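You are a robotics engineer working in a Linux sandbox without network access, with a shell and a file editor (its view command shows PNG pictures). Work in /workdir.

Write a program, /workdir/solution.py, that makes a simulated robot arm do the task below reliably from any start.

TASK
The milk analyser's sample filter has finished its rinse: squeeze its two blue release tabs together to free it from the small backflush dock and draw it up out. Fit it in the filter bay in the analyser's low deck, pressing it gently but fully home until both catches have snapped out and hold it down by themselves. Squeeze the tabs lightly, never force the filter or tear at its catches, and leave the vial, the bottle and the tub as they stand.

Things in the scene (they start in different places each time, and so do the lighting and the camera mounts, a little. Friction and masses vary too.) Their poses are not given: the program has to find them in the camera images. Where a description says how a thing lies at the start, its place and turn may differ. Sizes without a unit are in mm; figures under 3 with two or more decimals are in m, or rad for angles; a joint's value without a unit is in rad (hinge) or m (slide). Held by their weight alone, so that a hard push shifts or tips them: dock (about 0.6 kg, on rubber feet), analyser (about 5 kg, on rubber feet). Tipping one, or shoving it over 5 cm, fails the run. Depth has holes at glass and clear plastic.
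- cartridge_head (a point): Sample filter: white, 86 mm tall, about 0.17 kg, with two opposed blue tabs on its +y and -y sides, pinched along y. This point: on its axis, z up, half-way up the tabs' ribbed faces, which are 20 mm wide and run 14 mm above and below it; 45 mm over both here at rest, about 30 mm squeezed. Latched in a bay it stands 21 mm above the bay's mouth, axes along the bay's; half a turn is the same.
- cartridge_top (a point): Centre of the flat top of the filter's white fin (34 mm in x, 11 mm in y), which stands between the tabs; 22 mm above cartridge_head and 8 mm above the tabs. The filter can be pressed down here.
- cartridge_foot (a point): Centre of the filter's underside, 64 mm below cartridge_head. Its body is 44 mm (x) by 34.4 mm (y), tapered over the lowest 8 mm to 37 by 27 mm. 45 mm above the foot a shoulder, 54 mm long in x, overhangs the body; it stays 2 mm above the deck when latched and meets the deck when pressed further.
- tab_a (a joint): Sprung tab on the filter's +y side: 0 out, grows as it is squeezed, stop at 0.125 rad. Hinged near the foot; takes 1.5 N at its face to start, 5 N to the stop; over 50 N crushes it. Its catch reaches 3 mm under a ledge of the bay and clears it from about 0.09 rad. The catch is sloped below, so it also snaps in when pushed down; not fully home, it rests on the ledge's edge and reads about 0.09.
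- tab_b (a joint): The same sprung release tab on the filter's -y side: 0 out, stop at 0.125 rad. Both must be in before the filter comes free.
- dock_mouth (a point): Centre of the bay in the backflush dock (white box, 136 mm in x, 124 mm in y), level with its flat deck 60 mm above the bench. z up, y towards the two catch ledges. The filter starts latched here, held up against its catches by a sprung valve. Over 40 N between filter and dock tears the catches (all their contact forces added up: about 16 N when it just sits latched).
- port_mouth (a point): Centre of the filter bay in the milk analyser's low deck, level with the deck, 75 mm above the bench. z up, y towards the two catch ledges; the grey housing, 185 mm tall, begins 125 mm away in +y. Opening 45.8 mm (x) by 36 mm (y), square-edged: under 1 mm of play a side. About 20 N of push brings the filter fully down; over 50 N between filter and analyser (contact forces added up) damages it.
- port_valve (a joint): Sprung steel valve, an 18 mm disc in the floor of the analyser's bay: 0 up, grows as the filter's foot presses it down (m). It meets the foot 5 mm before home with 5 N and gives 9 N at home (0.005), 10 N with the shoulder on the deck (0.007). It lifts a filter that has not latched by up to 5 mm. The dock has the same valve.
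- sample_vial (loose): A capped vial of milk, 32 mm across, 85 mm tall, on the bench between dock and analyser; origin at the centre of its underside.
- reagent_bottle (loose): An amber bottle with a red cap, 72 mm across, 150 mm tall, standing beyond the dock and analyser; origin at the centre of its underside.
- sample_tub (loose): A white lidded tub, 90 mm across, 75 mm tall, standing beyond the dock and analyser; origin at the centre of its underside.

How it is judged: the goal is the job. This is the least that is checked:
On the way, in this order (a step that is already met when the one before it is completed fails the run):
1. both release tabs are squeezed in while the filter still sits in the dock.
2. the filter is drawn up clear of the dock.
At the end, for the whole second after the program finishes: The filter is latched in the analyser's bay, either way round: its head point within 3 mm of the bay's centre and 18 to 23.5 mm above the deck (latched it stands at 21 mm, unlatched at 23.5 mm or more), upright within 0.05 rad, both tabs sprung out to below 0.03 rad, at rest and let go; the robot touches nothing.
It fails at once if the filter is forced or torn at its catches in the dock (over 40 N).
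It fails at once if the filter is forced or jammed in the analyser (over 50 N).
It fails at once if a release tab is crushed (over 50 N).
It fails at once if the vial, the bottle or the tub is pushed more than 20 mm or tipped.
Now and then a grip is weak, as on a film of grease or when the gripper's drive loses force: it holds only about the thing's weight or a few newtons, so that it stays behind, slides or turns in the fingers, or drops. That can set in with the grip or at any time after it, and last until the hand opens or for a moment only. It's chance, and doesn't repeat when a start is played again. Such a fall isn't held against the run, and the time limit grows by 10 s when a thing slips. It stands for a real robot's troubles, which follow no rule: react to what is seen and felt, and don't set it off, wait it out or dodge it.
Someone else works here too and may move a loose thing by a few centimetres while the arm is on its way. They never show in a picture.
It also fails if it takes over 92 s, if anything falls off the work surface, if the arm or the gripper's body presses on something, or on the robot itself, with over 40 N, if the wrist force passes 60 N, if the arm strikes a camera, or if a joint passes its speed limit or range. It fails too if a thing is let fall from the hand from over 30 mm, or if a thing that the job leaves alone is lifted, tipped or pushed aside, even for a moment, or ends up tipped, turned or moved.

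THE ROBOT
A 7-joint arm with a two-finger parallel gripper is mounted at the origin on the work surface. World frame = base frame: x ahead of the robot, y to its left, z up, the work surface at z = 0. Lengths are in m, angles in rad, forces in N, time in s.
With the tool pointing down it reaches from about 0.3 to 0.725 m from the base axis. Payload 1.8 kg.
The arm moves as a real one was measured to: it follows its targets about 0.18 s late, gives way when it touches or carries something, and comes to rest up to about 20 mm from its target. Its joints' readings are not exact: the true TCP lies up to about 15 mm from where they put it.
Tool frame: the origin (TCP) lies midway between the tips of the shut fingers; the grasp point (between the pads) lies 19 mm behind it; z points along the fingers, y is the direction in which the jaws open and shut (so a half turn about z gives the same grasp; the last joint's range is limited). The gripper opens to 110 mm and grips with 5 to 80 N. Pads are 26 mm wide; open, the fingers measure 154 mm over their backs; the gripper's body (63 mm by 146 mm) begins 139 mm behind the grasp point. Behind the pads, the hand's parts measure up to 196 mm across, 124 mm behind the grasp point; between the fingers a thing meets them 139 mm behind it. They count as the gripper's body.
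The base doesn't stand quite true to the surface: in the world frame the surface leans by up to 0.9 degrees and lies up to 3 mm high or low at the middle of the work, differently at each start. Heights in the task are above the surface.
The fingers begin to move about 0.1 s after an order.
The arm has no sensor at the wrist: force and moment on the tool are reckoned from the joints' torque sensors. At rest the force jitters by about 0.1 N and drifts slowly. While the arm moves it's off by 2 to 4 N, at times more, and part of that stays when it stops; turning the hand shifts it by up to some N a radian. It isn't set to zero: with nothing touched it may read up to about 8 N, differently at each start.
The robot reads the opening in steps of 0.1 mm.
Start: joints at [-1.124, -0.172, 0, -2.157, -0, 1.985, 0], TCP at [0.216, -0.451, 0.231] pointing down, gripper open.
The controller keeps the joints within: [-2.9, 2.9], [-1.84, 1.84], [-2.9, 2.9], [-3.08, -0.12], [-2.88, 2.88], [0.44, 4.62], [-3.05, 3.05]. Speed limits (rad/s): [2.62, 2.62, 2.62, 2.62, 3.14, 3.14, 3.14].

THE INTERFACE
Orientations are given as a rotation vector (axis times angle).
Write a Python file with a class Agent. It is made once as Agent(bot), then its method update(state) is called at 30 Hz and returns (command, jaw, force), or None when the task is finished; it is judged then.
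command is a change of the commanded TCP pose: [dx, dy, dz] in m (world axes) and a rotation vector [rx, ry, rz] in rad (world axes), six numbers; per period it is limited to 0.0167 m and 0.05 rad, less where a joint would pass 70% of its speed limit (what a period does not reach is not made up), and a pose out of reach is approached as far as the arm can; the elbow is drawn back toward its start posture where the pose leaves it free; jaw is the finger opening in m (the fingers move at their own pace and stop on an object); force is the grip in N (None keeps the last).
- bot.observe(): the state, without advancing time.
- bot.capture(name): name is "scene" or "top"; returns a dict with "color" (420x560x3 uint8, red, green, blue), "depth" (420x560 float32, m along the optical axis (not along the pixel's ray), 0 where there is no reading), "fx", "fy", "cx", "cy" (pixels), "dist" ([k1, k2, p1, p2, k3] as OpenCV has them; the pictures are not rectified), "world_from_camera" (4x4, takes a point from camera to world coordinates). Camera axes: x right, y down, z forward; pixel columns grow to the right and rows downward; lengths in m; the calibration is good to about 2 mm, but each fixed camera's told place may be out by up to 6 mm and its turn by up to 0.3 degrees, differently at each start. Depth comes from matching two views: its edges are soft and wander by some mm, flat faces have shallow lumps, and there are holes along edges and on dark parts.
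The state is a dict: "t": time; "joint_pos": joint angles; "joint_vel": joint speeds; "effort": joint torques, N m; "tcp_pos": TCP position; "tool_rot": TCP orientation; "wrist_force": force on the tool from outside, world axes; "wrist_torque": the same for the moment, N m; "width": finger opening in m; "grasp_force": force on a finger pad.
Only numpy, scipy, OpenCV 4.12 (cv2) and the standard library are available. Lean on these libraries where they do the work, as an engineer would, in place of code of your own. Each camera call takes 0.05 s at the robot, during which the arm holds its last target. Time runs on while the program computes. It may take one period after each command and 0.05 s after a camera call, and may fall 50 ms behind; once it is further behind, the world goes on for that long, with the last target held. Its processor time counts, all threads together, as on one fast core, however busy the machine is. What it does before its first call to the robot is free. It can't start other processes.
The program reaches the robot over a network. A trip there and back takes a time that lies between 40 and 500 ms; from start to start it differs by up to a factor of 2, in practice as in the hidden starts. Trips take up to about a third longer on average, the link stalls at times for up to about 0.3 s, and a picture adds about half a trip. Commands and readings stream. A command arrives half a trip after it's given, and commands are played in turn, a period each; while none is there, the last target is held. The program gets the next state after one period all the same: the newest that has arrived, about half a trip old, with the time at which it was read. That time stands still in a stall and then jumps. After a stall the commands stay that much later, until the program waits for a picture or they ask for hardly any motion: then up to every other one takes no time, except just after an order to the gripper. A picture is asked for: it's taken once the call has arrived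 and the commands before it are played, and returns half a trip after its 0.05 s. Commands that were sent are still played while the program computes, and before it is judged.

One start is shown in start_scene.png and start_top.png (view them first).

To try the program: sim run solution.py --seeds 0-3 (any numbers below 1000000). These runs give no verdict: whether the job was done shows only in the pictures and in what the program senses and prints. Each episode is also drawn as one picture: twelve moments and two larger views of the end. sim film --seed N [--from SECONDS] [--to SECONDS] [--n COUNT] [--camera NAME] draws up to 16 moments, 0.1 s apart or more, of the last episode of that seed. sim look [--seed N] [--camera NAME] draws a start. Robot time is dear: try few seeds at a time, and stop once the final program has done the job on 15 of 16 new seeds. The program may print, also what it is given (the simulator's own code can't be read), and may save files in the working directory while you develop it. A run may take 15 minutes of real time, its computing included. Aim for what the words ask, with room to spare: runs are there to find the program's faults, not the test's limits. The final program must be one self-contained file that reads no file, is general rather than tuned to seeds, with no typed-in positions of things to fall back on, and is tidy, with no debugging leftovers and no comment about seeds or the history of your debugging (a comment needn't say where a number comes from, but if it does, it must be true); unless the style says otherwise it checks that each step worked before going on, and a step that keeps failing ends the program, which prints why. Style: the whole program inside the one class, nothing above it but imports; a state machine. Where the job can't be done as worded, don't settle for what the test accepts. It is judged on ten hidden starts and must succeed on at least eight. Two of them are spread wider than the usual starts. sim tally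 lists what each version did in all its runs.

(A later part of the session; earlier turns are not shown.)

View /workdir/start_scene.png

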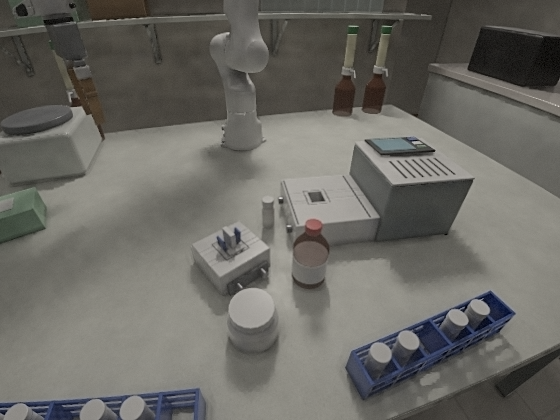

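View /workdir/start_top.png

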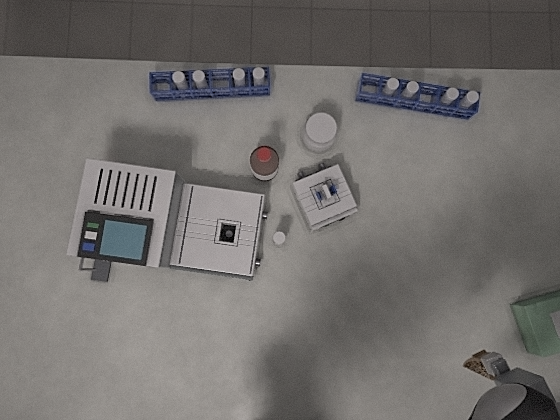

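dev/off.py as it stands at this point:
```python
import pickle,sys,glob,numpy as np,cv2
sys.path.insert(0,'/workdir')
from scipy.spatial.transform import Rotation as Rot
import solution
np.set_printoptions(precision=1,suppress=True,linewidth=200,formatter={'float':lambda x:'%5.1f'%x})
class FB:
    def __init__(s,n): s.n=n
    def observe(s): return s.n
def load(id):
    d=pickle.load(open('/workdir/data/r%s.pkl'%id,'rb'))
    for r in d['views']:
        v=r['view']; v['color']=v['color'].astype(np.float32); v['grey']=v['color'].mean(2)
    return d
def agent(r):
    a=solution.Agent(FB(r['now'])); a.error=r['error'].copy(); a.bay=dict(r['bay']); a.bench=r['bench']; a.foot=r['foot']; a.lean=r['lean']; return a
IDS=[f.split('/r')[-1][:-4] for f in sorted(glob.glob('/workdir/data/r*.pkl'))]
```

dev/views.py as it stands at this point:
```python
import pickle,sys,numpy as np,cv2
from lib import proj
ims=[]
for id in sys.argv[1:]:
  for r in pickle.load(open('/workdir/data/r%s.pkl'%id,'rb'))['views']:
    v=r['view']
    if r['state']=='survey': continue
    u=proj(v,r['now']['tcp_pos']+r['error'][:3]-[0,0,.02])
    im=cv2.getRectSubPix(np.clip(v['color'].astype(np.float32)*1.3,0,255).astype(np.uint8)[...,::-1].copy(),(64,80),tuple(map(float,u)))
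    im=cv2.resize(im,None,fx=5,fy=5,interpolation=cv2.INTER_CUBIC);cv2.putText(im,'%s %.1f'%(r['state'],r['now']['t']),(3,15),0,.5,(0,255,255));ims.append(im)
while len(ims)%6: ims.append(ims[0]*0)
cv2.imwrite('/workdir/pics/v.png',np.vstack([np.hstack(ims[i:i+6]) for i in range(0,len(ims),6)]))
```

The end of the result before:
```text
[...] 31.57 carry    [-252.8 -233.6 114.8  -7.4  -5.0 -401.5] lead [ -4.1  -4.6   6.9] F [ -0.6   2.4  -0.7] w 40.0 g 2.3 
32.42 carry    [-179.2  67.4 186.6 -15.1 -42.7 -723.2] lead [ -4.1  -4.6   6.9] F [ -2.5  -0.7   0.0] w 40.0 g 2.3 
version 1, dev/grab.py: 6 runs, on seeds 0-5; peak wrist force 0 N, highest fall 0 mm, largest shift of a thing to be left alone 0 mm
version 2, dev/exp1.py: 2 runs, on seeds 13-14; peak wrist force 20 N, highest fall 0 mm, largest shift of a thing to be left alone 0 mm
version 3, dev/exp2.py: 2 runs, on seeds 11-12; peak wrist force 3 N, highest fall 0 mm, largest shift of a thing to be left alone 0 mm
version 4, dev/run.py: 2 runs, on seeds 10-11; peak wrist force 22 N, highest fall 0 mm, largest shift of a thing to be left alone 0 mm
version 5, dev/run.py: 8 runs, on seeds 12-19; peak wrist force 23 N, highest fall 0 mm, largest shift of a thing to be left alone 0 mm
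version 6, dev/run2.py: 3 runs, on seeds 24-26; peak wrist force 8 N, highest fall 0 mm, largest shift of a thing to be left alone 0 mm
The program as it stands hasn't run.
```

```bash
cd /workdir; cat > dev/drop.py <<'E'
_B=Agent
class Agent(_B):
    def carry(s):
        start, end = s.mouth("dock")[0], s.mouth("port")[0]
        h = max(s.tallest_between(start, end) + 0.03, end[2] + 0.045)
        yield from s.move(*s.foot_over("dock", h - start[2]), speed=0.12)
        n=(np.linalg.norm(end-start)/.2+.15)*30; k=int(n*[.3,.45,.85][s._id%3])
        for i,_ in enumerate(s.move(*s.foot_over("port", h - end[2]), speed=0.2)):
            if i==k: s.jaw=.08
            yield
        yield from s.move(np.array([.3,-.4,.25]),Rot.from_rotvec([0,0,-.6])*s.DOWN,.3); yield from s.wait(.5)
        s.look('top',3); s.look('scene',3)
E
cat solution.py dev/wrap.py dev/drop.py > dev/run2.py; sim run dev/run2.py --seeds 30-33 | grep "seed\|peaks\|id \|Error" | tee /tmp/o; python3 - <<'E'
import cv2,glob,re,numpy as np
f=re.findall(r'picture: (\S+)',open('/tmp/o').read())
cv2.imwrite('/workdir/pics/v.png',np.vstack([cv2.resize(cv2.imread(x)[760:1060],None,fx=1.5,fy=1.5,interpolation=cv2.INTER_CUBIC) for x in f]))
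E
```

View /workdir/pics/v.png

```text
seed 30: ran (25.87 s, 0.42 s of it while the program computed)
  peaks (forces smoothed over 0.04 s; joint_speed as a share of its limit): {'wrist_N': 5.93, 'joint_speed': 0.18}
    id 1216122
seed 31: ran (25.39 s, 0.41 s of it while the program computed)
  peaks (forces smoothed over 0.04 s; joint_speed as a share of its limit): {'wrist_N': 7.5, 'joint_speed': 0.29}; upsets: ['analyser was moved 18 mm at 19.4 s']
    id 1242989
seed 32: ran (23.63 s, 0.45 s of it while the program computed)
  peaks (forces smoothed over 0.04 s; joint_speed as a share of its limit): {'wrist_N': 6.33, 'joint_speed': 0.26}
    id 1228746
seed 33: ran (23.08 s, 0.39 s of it while the program computed)
  peaks (forces smoothed over 0.04 s; joint_speed as a share of its limit): {'wrist_N': 6.91, 'joint_speed': 0.21}; upsets: ['analyser was moved 18 mm at 17.7 s']
    id 1220796
seed 30 drawn, picture: /workdir/pics/film_27_30.png
seed 31 drawn, picture: /workdir/pics/film_27_31.png
seed 32 drawn, picture: /workdir/pics/film_27_32.png
seed 33 drawn, picture: /workdir/pics/film_27_33.png
```

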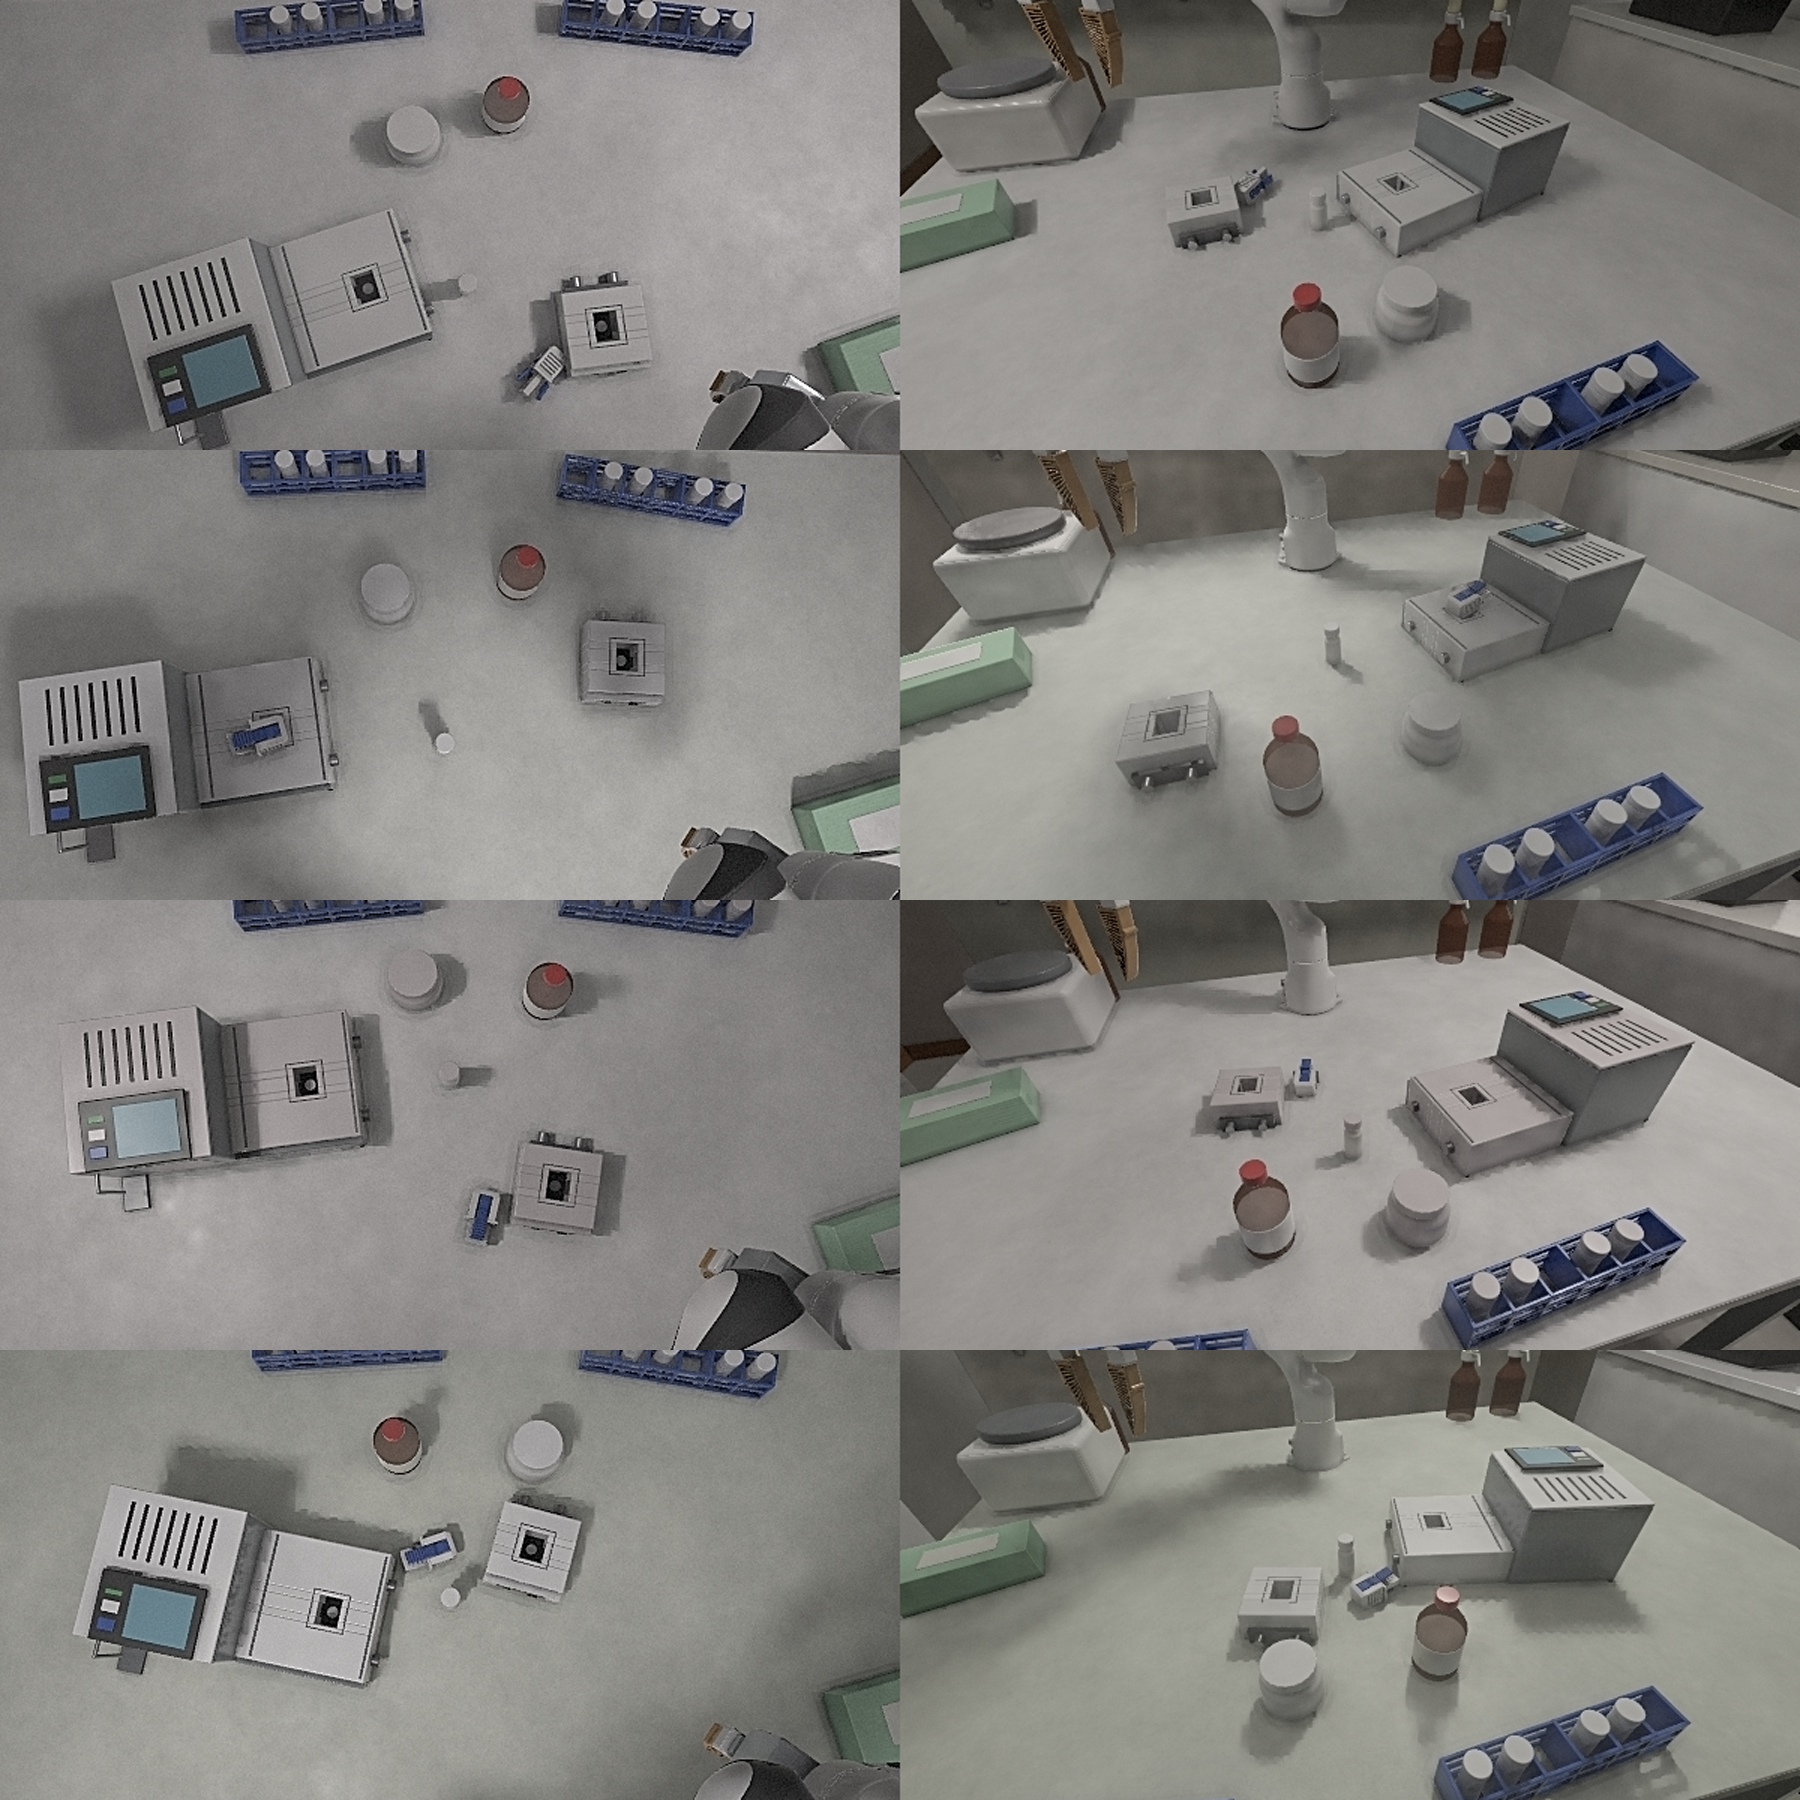

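```bash
cd /workdir; cat > dev/filt.py <<'E'
from off import *
from scipy import optimize
class F(solution.Agent):
    BLUE, SLOT, BACKDROP = 3, 4, 5
    def filter_parts(self, tabs=(0, 0)):
        """The filter's look in its own frame (origin at the foot): per part, faces as (corners, normal, shade)."""
        def face(axis, side, low, high, shade):
            u, v = (axis + 1) % 3, (axis + 2) % 3
            corners = np.zeros((4, 3))
            corners[:, axis] = high[axis] if side > 0 else low[axis]
            corners[:, u], corners[:, v] = [low[u], high[u], high[u], low[u]], [low[v], low[v], high[v], high[v]]
            return corners / 1000, side * np.eye(3)[axis], shade
        def box(low, high, shade=None):
            return [face(axis, side, low, high, axis if shade is None else shade) for axis in range(3) for side in (-1, 1)]
        body = box((-22, -17.2, 4), (22, 17.2, 45))
        shoulder = box((-27, -17.2, 45), (27, 17.2, 48))
        tab = {}
        for side, angle in zip((1, -1), tabs):
            body.append(face(1, side, (-10, -17.2, 7), (10, 17.2, 45), self.BLUE))
            body += [face(0, side, (-22, -12.5, z - 1.1), (22, 12.5, z + 1.1), self.SLOT) for z in range(14, 39, 6)]
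            inner, outer = sorted((9 * side, 17.2 * side))
            shoulder += [face(1, side, (-10, -17.2, 45), (10, 17.2, 48), self.BLUE), face(2, 1, (-10, inner, 45), (10, outer, 48), self.BLUE)]
            inner, outer = sorted((9.5 * side, 15 * side))
            swing, hinge = Rot.from_rotvec([side * (angle - 0.125), 0, 0]), [0, side * 0.012, 0.004]
            tab[side] = [(swing.apply(corners - hinge) + hinge, swing.apply(normal), shade) for corners, normal, shade in box((-10, inner, 48), (10, outer, 78), self.BLUE)]
        parts = [box((-19.5, -14.5, 0), (19.5, 14.5, 4)), body, shoulder, tab[-1], box((-17, -5.5, 48), (17, 5.5, 86)), tab[1]]
        return [tuple(np.array(column) for column in zip(*part)) for part in parts]

    def matcher(self, view, centre, radius=.07, hand=False):
        pose = view["world_from_camera"]
        half = int(radius * view["fx"] / ((centre - pose[:3, 3]) @ pose[:3, 2]))
        corner = np.clip(self.project(view, centre).astype(int) - half, 0, np.array(view["grey"].shape[::-1]) - 2 * half)
        size = 2 * half
        window = np.s_[corner[1]:corner[1] + size, corner[0]:corner[0] + size]
        def channels(color):
            color = cv2.GaussianBlur(color[window], (0, 0), 0.6)
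            return np.log(color.mean(2) + 20).ravel(), self.blueness(color).ravel()
        grey, blue = channels(view["color"]); old_grey, old_blue = channels(self.backdrop[view["camera"]])
        keep = np.ones((size, size), np.uint8)
        if hand:
            position, rotation = self.hand()
            for side in (-1, 1):
                finger = [[x, side * (self.now["width"] / 2 + y), -up] for up, back in zip([*self.FINGER_BACK[0],.12],[*self.FINGER_BACK[1],.04]) for y in (0, back+.002) for x in (-0.014, 0.014)]
                hull = cv2.convexHull(np.rint(self.project(view, rotation.apply(finger) + position) - corner).astype(np.int32))
                cv2.fillConvexPoly(keep, hull, 0)
            keep=cv2.erode(keep,np.ones((2,2)))
        keep = keep.ravel() > 0
        def mismatch(parts, position, rotation):
            matrix = rotation.as_matrix()
            eye = (pose[:3, 3] - position) @ matrix
            lower, upper = parts[:3], parts[3:][::1 if eye[1] > 0 else -1]
            canvas = np.full((3 * size, 3 * size), self.BACKDROP, np.uint8)
            for corners, normals, shades in (lower + upper if eye[2] > 0.046 else upper + lower[::-1]):
                shown = ((eye - corners[:, 0]) * normals).sum(1) > 0
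                pixels = (self.project(view, corners[shown] @ matrix.T + position) - corner) * 3 + 1
                for polygon, shade in zip(np.rint(pixels * 16).astype(np.int32), shades[shown]):
                    cv2.fillConvexPoly(canvas, polygon, int(shade), shift=4)
            cover = np.array([cv2.GaussianBlur(cv2.resize((canvas == shade).astype(np.float32), (size, size), interpolation=cv2.INTER_AREA), (0, 0), 0.8).ravel() for shade in range(6)])
            cost = 0; self.img=[]
            for seen, old, basis, scale in ((grey, old_grey, cover, 0.1), (blue, old_blue, [cover[self.BLUE], 1 - cover[self.BLUE]], 0.05)):
                design = np.vstack([basis, cover[self.BACKDROP] * (old - old.mean())])[:, keep].astype(float)
                weights = np.linalg.solve(design @ design.T + 1e-3 * np.eye(len(design)), design @ seen[keep])
                cost += np.log1p(((weights @ design - seen[keep]) / scale) ** 2).sum()
                o=np.zeros(size*size)+seen.mean();o[keep]=weights@design;self.img+=[seen.reshape(size,size),o.reshape(size,size)]
            self.w=weights
            return cost
        return mismatch
    def descend(self,cost,steps,n=70):
        steps=np.array(steps); k=len(steps)
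        r=optimize.minimize(lambda x:cost(x*steps),np.zeros(k),method='Nelder-Mead',options=dict(initial_simplex=np.vstack([np.zeros(k),np.eye(k)])-.25,xatol=.1,fatol=1,maxfev=n))
        return r.x*steps,r.fun
def ag(d,r):
    a=F(FB(r['now'])); a.error=r['error'].copy(); a.bay=dict(r['bay']); a.bench=r['bench']; a.foot=r['foot']; a.lean=r['lean']
    a.backdrop={x['view']['camera']:x['view']['color'] for x in d['views'][:2]}; return a
def pic(a):
    g0,g1,b0,b1=a.img
    return cv2.resize(np.clip(np.block([[(g0-3.5)*150,(g1-3.5)*150],[b0*300+60,b1*300+60]]),0,255).astype(np.uint8),(380,380),interpolation=cv2.INTER_CUBIC)
E
cat > dev/a8.py <<'E'
from filt import *
import time
ims=[]
for id in IDS:
    d=load(id)
    if d['views'][-1]['state']!='press': continue
    for r in [r for r in d['views'] if r['state'] in('draw','aim')]:
        a=ag(d,r); p,R=a.hand(); parts=a.filter_parts((.125,.125)); t=time.time()
        m=a.matcher(r['view'],p+R.apply([0,0,.02]),.06,True)
        def pose(x):
            Q=R*Rot.from_rotvec([0,x[2],0]); piv=np.array([0,0,-.012])
            return p+R.apply(piv)+Q.apply(a.foot+[x[0],0,x[1]]-piv)+R.apply([0,x[3],0]),Q*a.lean.inv()*a.DOWN.inv()
        c=lambda x:m(parts,*pose(x))+((x/[.001,.004,.04,.001])**2).sum()*3
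        x,f=a.descend(c,[.002,.004,.06,.001],100); c0=c(np.zeros(4)); c(x)
        print(id,r['state'],x*1e3,'foot',R.inv().apply(pose(x)[0]-pose(0*x)[0])*1e3,'%.0f %.0f'%(c0,f),'blue %.2f'%(a.w[0]-a.w[1]),'t %.2f'%(time.time()-t))
    ims.append(pic(a))
    for r in [r for r in d['views'] if r['state']=='release']+d['views'][-1:]:
        a=ag(d,r); mo,A=a.mouth('port'); m=a.matcher(r['view'],mo+[0,0,.02],.045,True); o=[]
        for tabs,up in(((0,0),0),((.09,0),.003),((0,.09),.003),((.09,.09),.004),((0.02,0.02),.012)):
            parts=a.filter_parts(tabs); parts=[(c[c[:,:,2].min(1)>.044],n[c[:,:,2].min(1)>.044],s[c[:,:,2].min(1)>.044]) for c,n,s in parts]
            x,f=a.descend(lambda x:m(parts,mo+A.apply([x[0],x[1],up-.043]),A)+3*((x/.001)**2).sum(),[.001,.001],25); o.append(f)
            if up==0: x0=x; im=pic(a)
        print('     latch',r['state'],np.array(o)-o[0],'%.0f'%o[0],x0*1e3)
    ims.append(im)
while len(ims)%5: ims.append(ims[0]*0)
cv2.imwrite('pics/v.png',np.vstack([np.hstack(ims[i:i+5]) for i in range(0,len(ims),5)]))
E
python3 dev/a8.py
```

View /workdir/pics/v.png

```text
1230114 draw [  0.0   6.3 -18.6  -0.5] foot [ -1.3  -0.5   6.3] 1503 1466 blue 0.11 t 0.07
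1230114 aim [  0.3  -3.6   1.5  -0.9] foot [  0.4  -0.9  -3.6] 379 318 blue 0.05 t 0.07
1230114 aim [  0.3  -1.9   0.3  -0.4] foot [  0.3  -0.4  -1.9] 624 601 blue 0.03 t 0.08
     latch release [  0.0  28.0 -43.7  35.1 229.5] 871 [  1.6   2.5]
     latch press [  0.0  97.1 132.7 270.9 422.2] 500 [  1.4   1.1]
1232077 draw [ -0.4   0.7   5.9  -0.8] foot [ -0.0  -0.8   0.7] 1079 1071 blue -0.00 t 0.06
1232077 aim [  0.0  -1.5  23.4  -0.4] foot [  1.5  -0.4  -1.5] 590 576 blue 0.07 t 0.06
1232077 aim [  0.9  -1.0  12.2  -2.3] foot [  1.7  -2.3  -1.0] 932 889 blue 0.04 t 0.07
     latch release [  0.0  87.3 -87.2  97.8 255.6] 732 [ -0.2   2.9]
     latch press [  0.0 121.4 113.0 314.2 396.3] 489 [ -0.2   1.0]
1237023 draw [  1.0   1.1 -31.6   1.7] foot [ -1.1   1.7   1.1] 1366 1263 blue 0.18 t 0.09
1237023 aim [  1.9  -2.2 -19.2  -0.9] foot [  0.6  -0.9  -2.2] 1210 1043 blue 0.30 t 0.12
1237023 aim [  1.5  -1.9   7.2  -0.8] foot [  2.0  -0.8  -2.0] 1388 1200 blue 0.28 t 0.07
     latch release [  0.0  65.9 -177.9  29.6 510.4] 1374 [  2.0   0.9]
     latch press [  0.0 104.3  82.5 314.3 611.9] 1102 [  2.5   0.6]
1241574 draw [ -0.2   0.2 -38.4  -0.8] foot [ -2.7  -0.8   0.2] 1277 1238 blue 0.17 t 0.11
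1241574 aim [  0.6  -1.1   5.9  -0.4] foot [  1.0  -0.4  -1.1] 1206 1151 blue 0.28 t 0.07
1241574 aim [  1.0  -2.8  13.5  -0.5] foot [  1.9  -0.5  -2.8] 1088 1015 blue 0.26 t 0.08
     latch release [  0.0  78.6 -195.7 -52.4 282.1] 1057 [ -0.0   1.3]
     latch press [  0.0 157.5  85.5 282.7 567.1] 613 [  0.5   0.8]
1242434 draw [  0.1  -0.6 -76.2   0.4] foot [ -4.8   0.4  -0.8] 1468 1445 blue 0.11 t 0.08
1242434 aim [  1.8  -3.0  -4.8  -0.8] foot [  1.5  -0.8  -3.0] 1351 1174 blue 0.23 t 0.10
1242434 aim [  0.6  -0.5  33.6  -1.0] foot [  2.8  -1.0  -0.5] 2137 2014 blue 0.24 t 0.06
     latch release [  0.0  44.0 -94.6 -70.9 511.0] 1259 [  1.6  -0.3]
     latch press [  0.0  79.0  94.5 224.5 684.7] 1336 [  2.8  -1.6]
1244539 draw [ -0.3   1.5  49.6  -1.3] foot [  3.0  -1.3   1.3] 1217 1191 blue 0.03 t 0.07
1244539 aim [ -0.2  -4.4 -39.3  -0.9] foot [ -2.5  -0.9  -4.4] 1067 950 blue 0.10 t 0.09
1244539 aim [  1.2   7.7 107.5  -2.3] foot [  8.9  -2.3   7.0] 1975 1724 blue 0.05 t 0.10
     latch release [  0.0  14.4 -138.1 145.3 323.7] 1284 [  0.9   2.4]
     latch press [  0.0 273.5 251.4 655.3 554.7] 1094 [  1.8   1.2]
1246130 draw [  0.9  -5.1 -34.5   1.1] foot [ -1.4   1.1  -5.0] 1110 997 blue 0.24 t 0.12
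1246130 aim [  0.1  -5.4 -30.7  -1.1] foot [ -1.8  -1.1  -5.4] 1804 1551 blue 0.30 t 0.11
1246130 aim [  0.5  -5.7   3.6  -0.2] foot [  0.8  -0.2  -5.7] 1882 1675 blue 0.31 t 0.15
     latch release [  0.0  14.3 -185.1  50.0 416.3] 1709 [  2.7   1.2]
     latch press [  0.0 147.8 117.7 418.1 594.6] 1402 [  2.3  -0.1]
1247095 draw [ -0.4  10.1  64.1  -0.2] foot [  4.4  -0.2  10.0] 1430 1366 blue 0.03 t 0.08
1247095 aim [ -0.2  -1.0 -74.6   0.4] foot [ -5.0   0.4  -1.1] 1312 1237 blue 0.04 t 0.10
1247095 aim [ -0.2   8.6 161.1   1.8] foot [ 11.5   1.8   7.6] 2108 1826 blue 0.03 t 0.13
     latch release [  0.0 118.8 -23.2 322.5 391.4] 1496 [  1.2   2.3]
     latch press [  0.0 285.7 277.1 669.5 584.8] 1181 [  1.3   0.8]
1252198 draw [ -1.8  -7.7 -15.3  -1.1] foot [ -2.8  -1.1  -7.7] 1038 833 blue 0.19 t 0.11
1252198 aim [ -0.5  -8.0 -44.0   0.8] foot [ -3.2   0.8  -7.9] 731 350 blue 0.11 t 0.12
1252198 aim [ -0.3  -7.6 -40.9   1.1] foot [ -2.8   1.1  -7.5] 827 603 blue 0.10 t 0.07
     latch release [  0.0  45.8 -46.4   9.1 511.8] 963 [  3.4   0.7]
     latch press [  0.0 109.3 109.0 220.7 523.7] 795 [  3.0  -0.8]
```

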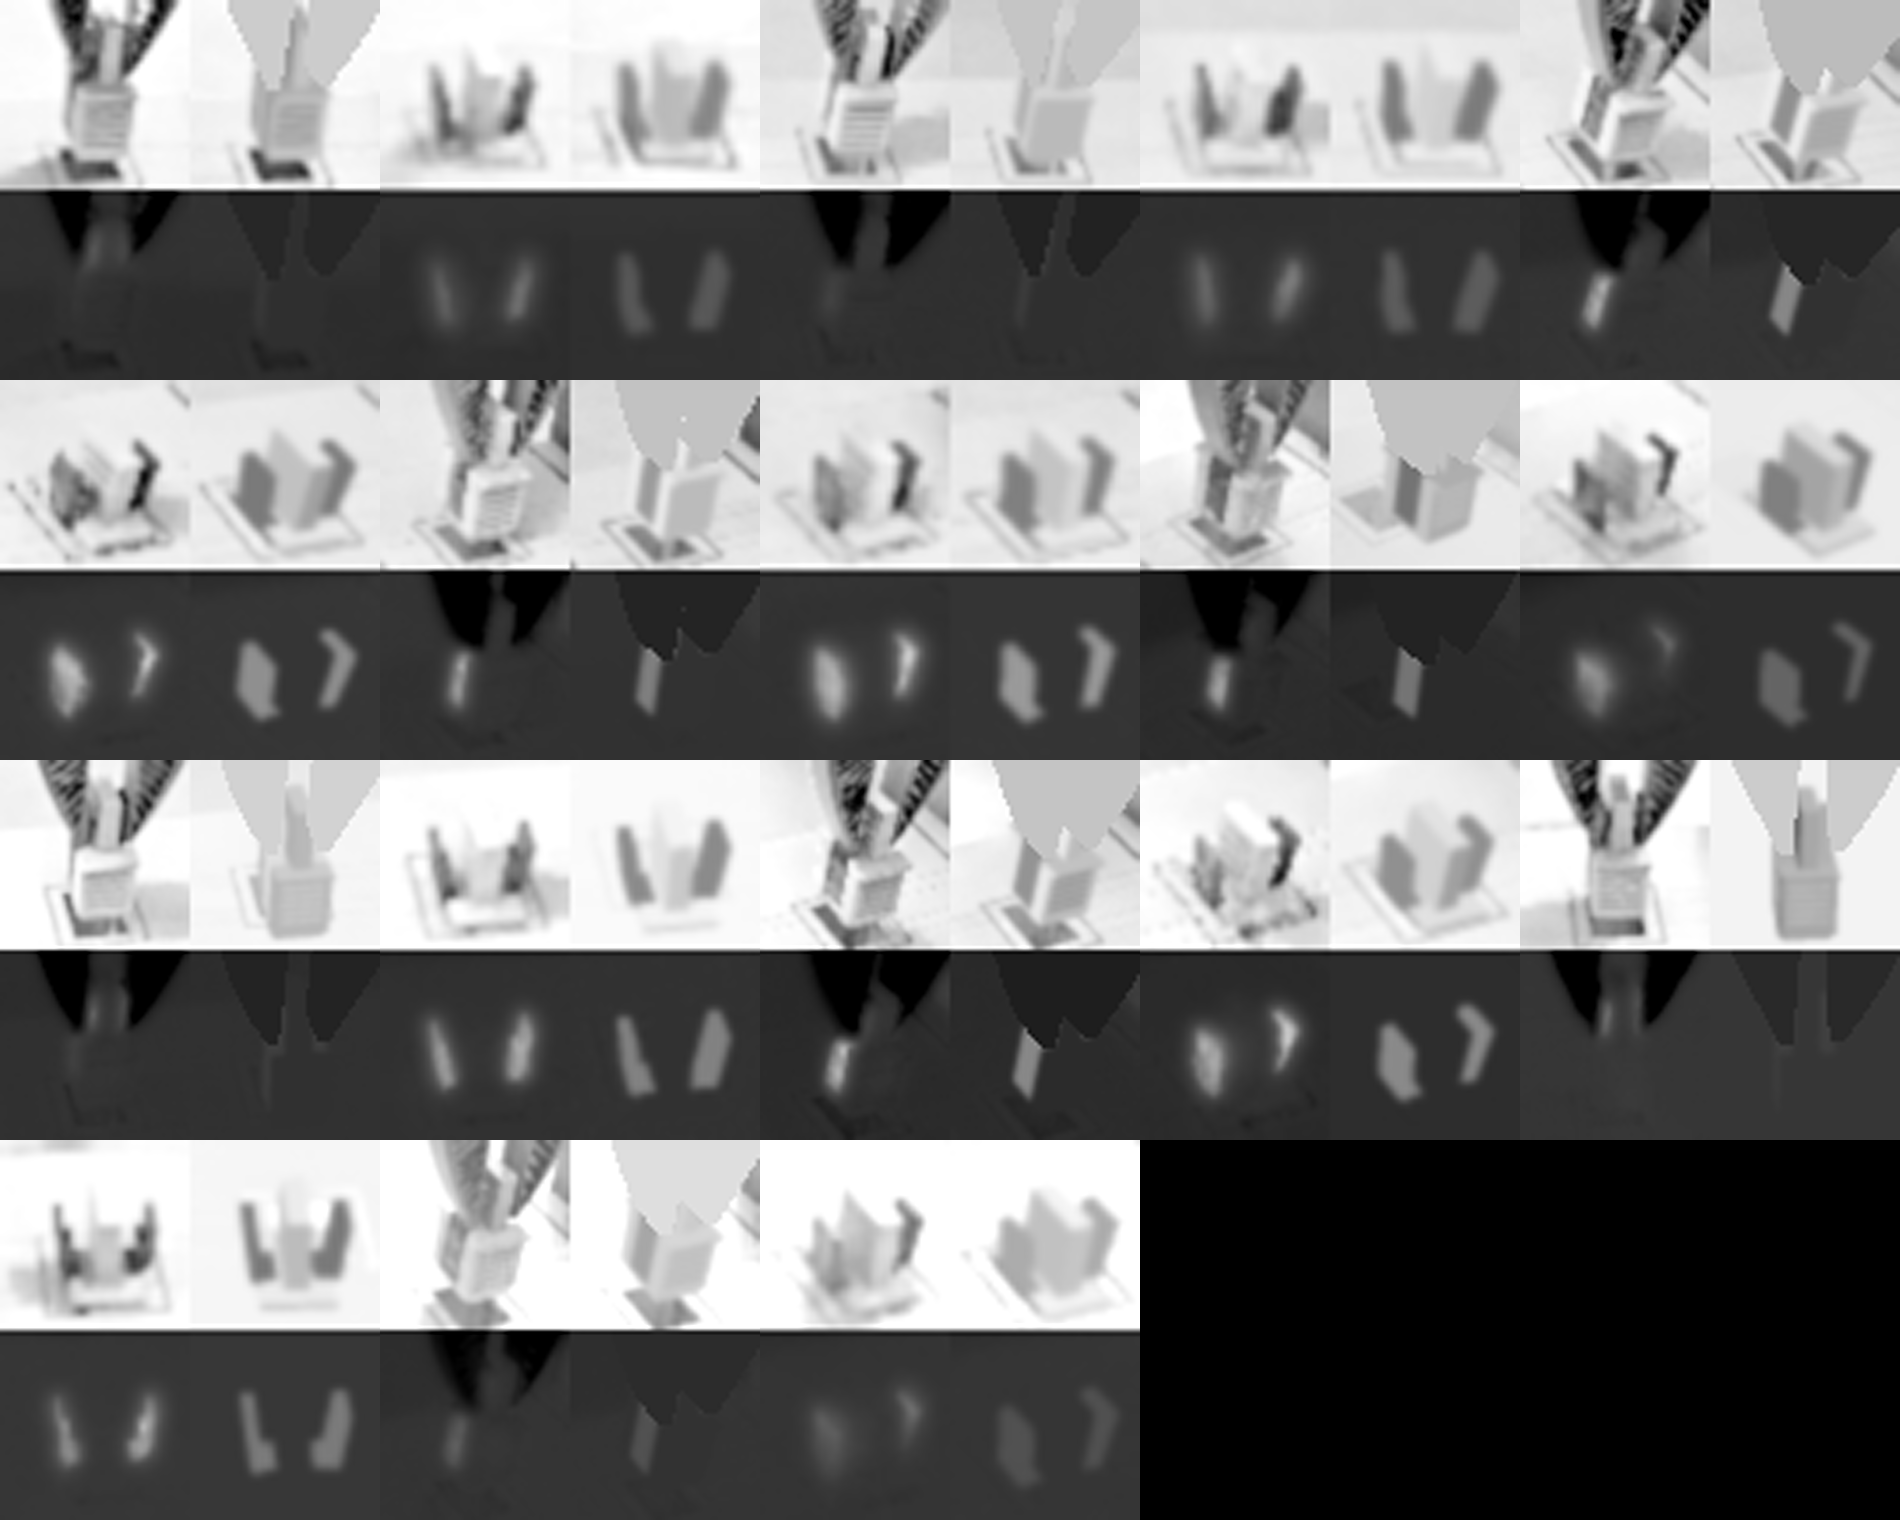

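```bash
cd /workdir; python3 - <<'E'
s=open('dev/filt.py').read()
s=s.replace("sorted((9.5 * side, 15 * side))","sorted((self.P[0] * side, self.P[1] * side))").replace("(10, outer, 78)","(10, outer, self.P[2])").replace("    BLUE, SLOT","    P=[9.5,15,78,9,.8,1,1]\n    BLUE, SLOT").replace("sorted((9 * side,","sorted((self.P[3] * side,")
s=s.replace("(blue, old_blue, [cover[self.BLUE], 1 - cover[self.BLUE]], 0.05)","(blue, old_blue, [tint, 1 - tint], 0.05)").replace("            cost = 0;","            tint=cv2.GaussianBlur(cover[self.BLUE].reshape(size,size),(0,0),self.P[4]).ravel()\n            cost = 0;").replace("* (old - old.mean())]","* (old - old.mean())*self.P[5]]")
open('dev/filt.py','w').write(s)
E
cat > dev/a9.py <<'E'
from filt import *
C=[]
for id in IDS:
    d=load(id)
    if d['views'][-1]['state']!='press': continue
    for r in [r for r in d['views'] if r['state']=='release']+d['views'][-1:]:
        a=ag(d,r); mo,A=a.mouth('port'); C.append((a,a.matcher(r['view'],mo+[0,0,.02],.045,True),mo,A))
def ev(c,tabs,up):
    a,m,mo,A=c;parts=a.filter_parts(tabs); parts=[(c[c[:,:,2].min(1)>.044],n[c[:,:,2].min(1)>.044],s[c[:,:,2].min(1)>.044]) for c,n,s in parts]
    return a.descend(lambda x:m(parts,mo+A.apply([x[0],x[1],up-.043]),A)+3*((x/.001)**2).sum(),[.0015,.0015],30)
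def tot(): return sum(ev(c,(0,0),0)[1] for c in C[1::2])
best=tot();print(best)
for it in range(2):
  for i,st in enumerate((1,.7,1.5,2,.3)):
    for sg in(1,-1):
        while True:
            F.P[i]+=sg*st; t=tot() if F.P[i]>0 else 1e9
            if t<best-5: best=t
            else: F.P[i]-=sg*st; break
print(F.P,best)
for b in(1,0):
  F.P[5]=b
  for c in C:
    o=[ev(c,*h) for h in(((0,0),0),((.09,0),.003),((0,.09),.003),((.09,.09),.004),((0.02,0.02),.012))]
    print(b,np.array([x[1] for x in o])-o[0][1],o[0][0]*1e3,'%.2f'%(c[0].w[0]-c[0].w[1]))
E
python3 dev/a9.py
```

```text
8275.530710819477
[10.5, 12.900000000000002, 78.0, 9, 1.4000000000000001, 1, 1] 7686.6743624455175
1 [  0.0  61.7 -39.5 138.4 255.2] [  1.4   2.5] 0.15
1 [  0.0 199.7 198.7 376.6 508.8] [  1.1   1.1] 0.17
1 [  0.0 112.5 -62.9 171.3 237.4] [ -0.2   2.9] 0.28
1 [  0.0 195.8 163.8 392.4 425.0] [ -0.3   1.1] 0.20
1 [  0.0 125.9 -187.0 145.6 461.5] [  1.6   1.7] 0.34
1 [  0.0 263.9 182.3 495.9 634.0] [  2.2   0.7] 0.40
1 [  0.0 133.2 -214.0   3.4 255.1] [ -0.0   2.2] 0.43
1 [  0.0 258.0 193.2 423.0 587.5] [  0.3   0.9] 0.45
1 [  0.0 135.4 -112.9  23.7 468.8] [  1.4   0.6] 0.23
1 [  0.0 192.4 146.0 310.5 644.9] [  2.0  -0.9] 0.27
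1 [  0.0 131.2 -85.9 302.9 252.7] [ -0.3   2.4] 0.34
1 [  0.0 421.3 315.8 736.3 580.9] [  1.7   0.7] 0.38
1 [  0.0 139.8 -173.8 220.3 377.9] [  2.9   2.0] 0.44
1 [  0.0 333.9 215.1 582.0 607.8] [  2.3   0.5] 0.42
1 [  0.0 259.4  10.0 427.5 402.0] [  1.3   2.1] 0.32
1 [  0.0 446.6 276.1 677.1 629.0] [  1.1   0.7] 0.34
1 [  0.0 141.5 -28.3 174.8 473.5] [  3.1   0.8] 0.18
1 [  0.0 220.7 151.0 337.7 537.5] [  3.1  -0.2] 0.14
0 [  0.0 118.7   3.1 200.4 406.2] [  2.0   2.4] 0.15
0 [  0.0 257.7 231.5 458.7 558.4] [  1.8   1.0] 0.17
0 [  0.0 107.1 -60.5 161.8 240.3] [ -0.0   2.8] 0.28
0 [  0.0 183.5 150.9 370.3 384.7] [ -0.2   1.1] 0.20
0 [  0.0 140.5 -173.4 175.9 524.9] [  2.7   1.0] 0.34
0 [  0.0 290.0 183.1 525.0 692.0] [  2.2   0.8] 0.40
0 [  0.0 142.8 -194.4  12.3 273.4] [  0.5   1.9] 0.44
0 [  0.0 280.7 200.2 445.8 600.4] [  0.8   0.6] 0.44
0 [  0.0 132.8 -114.6  20.1 461.9] [  1.7   0.1] 0.23
0 [  0.0 182.5 141.2 302.0 637.3] [  1.9  -0.8] 0.27
0 [  0.0 158.0 -79.3 366.5 260.5] [ -0.4   2.5] 0.34
0 [  0.0 481.9 375.7 869.8 619.7] [  1.8   0.7] 0.38
0 [  0.0 154.9 -177.0 186.4 390.3] [  2.5   1.7] 0.45
0 [  0.0 325.6 200.5 546.4 628.8] [  2.3   0.6] 0.42
0 [  0.0 244.8   1.3 415.3 414.0] [  1.4   2.2] 0.32
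0 [  0.0 446.1 277.9 709.3 636.5] [  1.2   0.6] 0.34
0 [  0.0 211.9 -15.4 234.2 638.2] [  4.4  -0.3] 0.18
0 [  0.0 286.2 156.8 407.0 690.0] [  3.9  -1.0] 0.14
```

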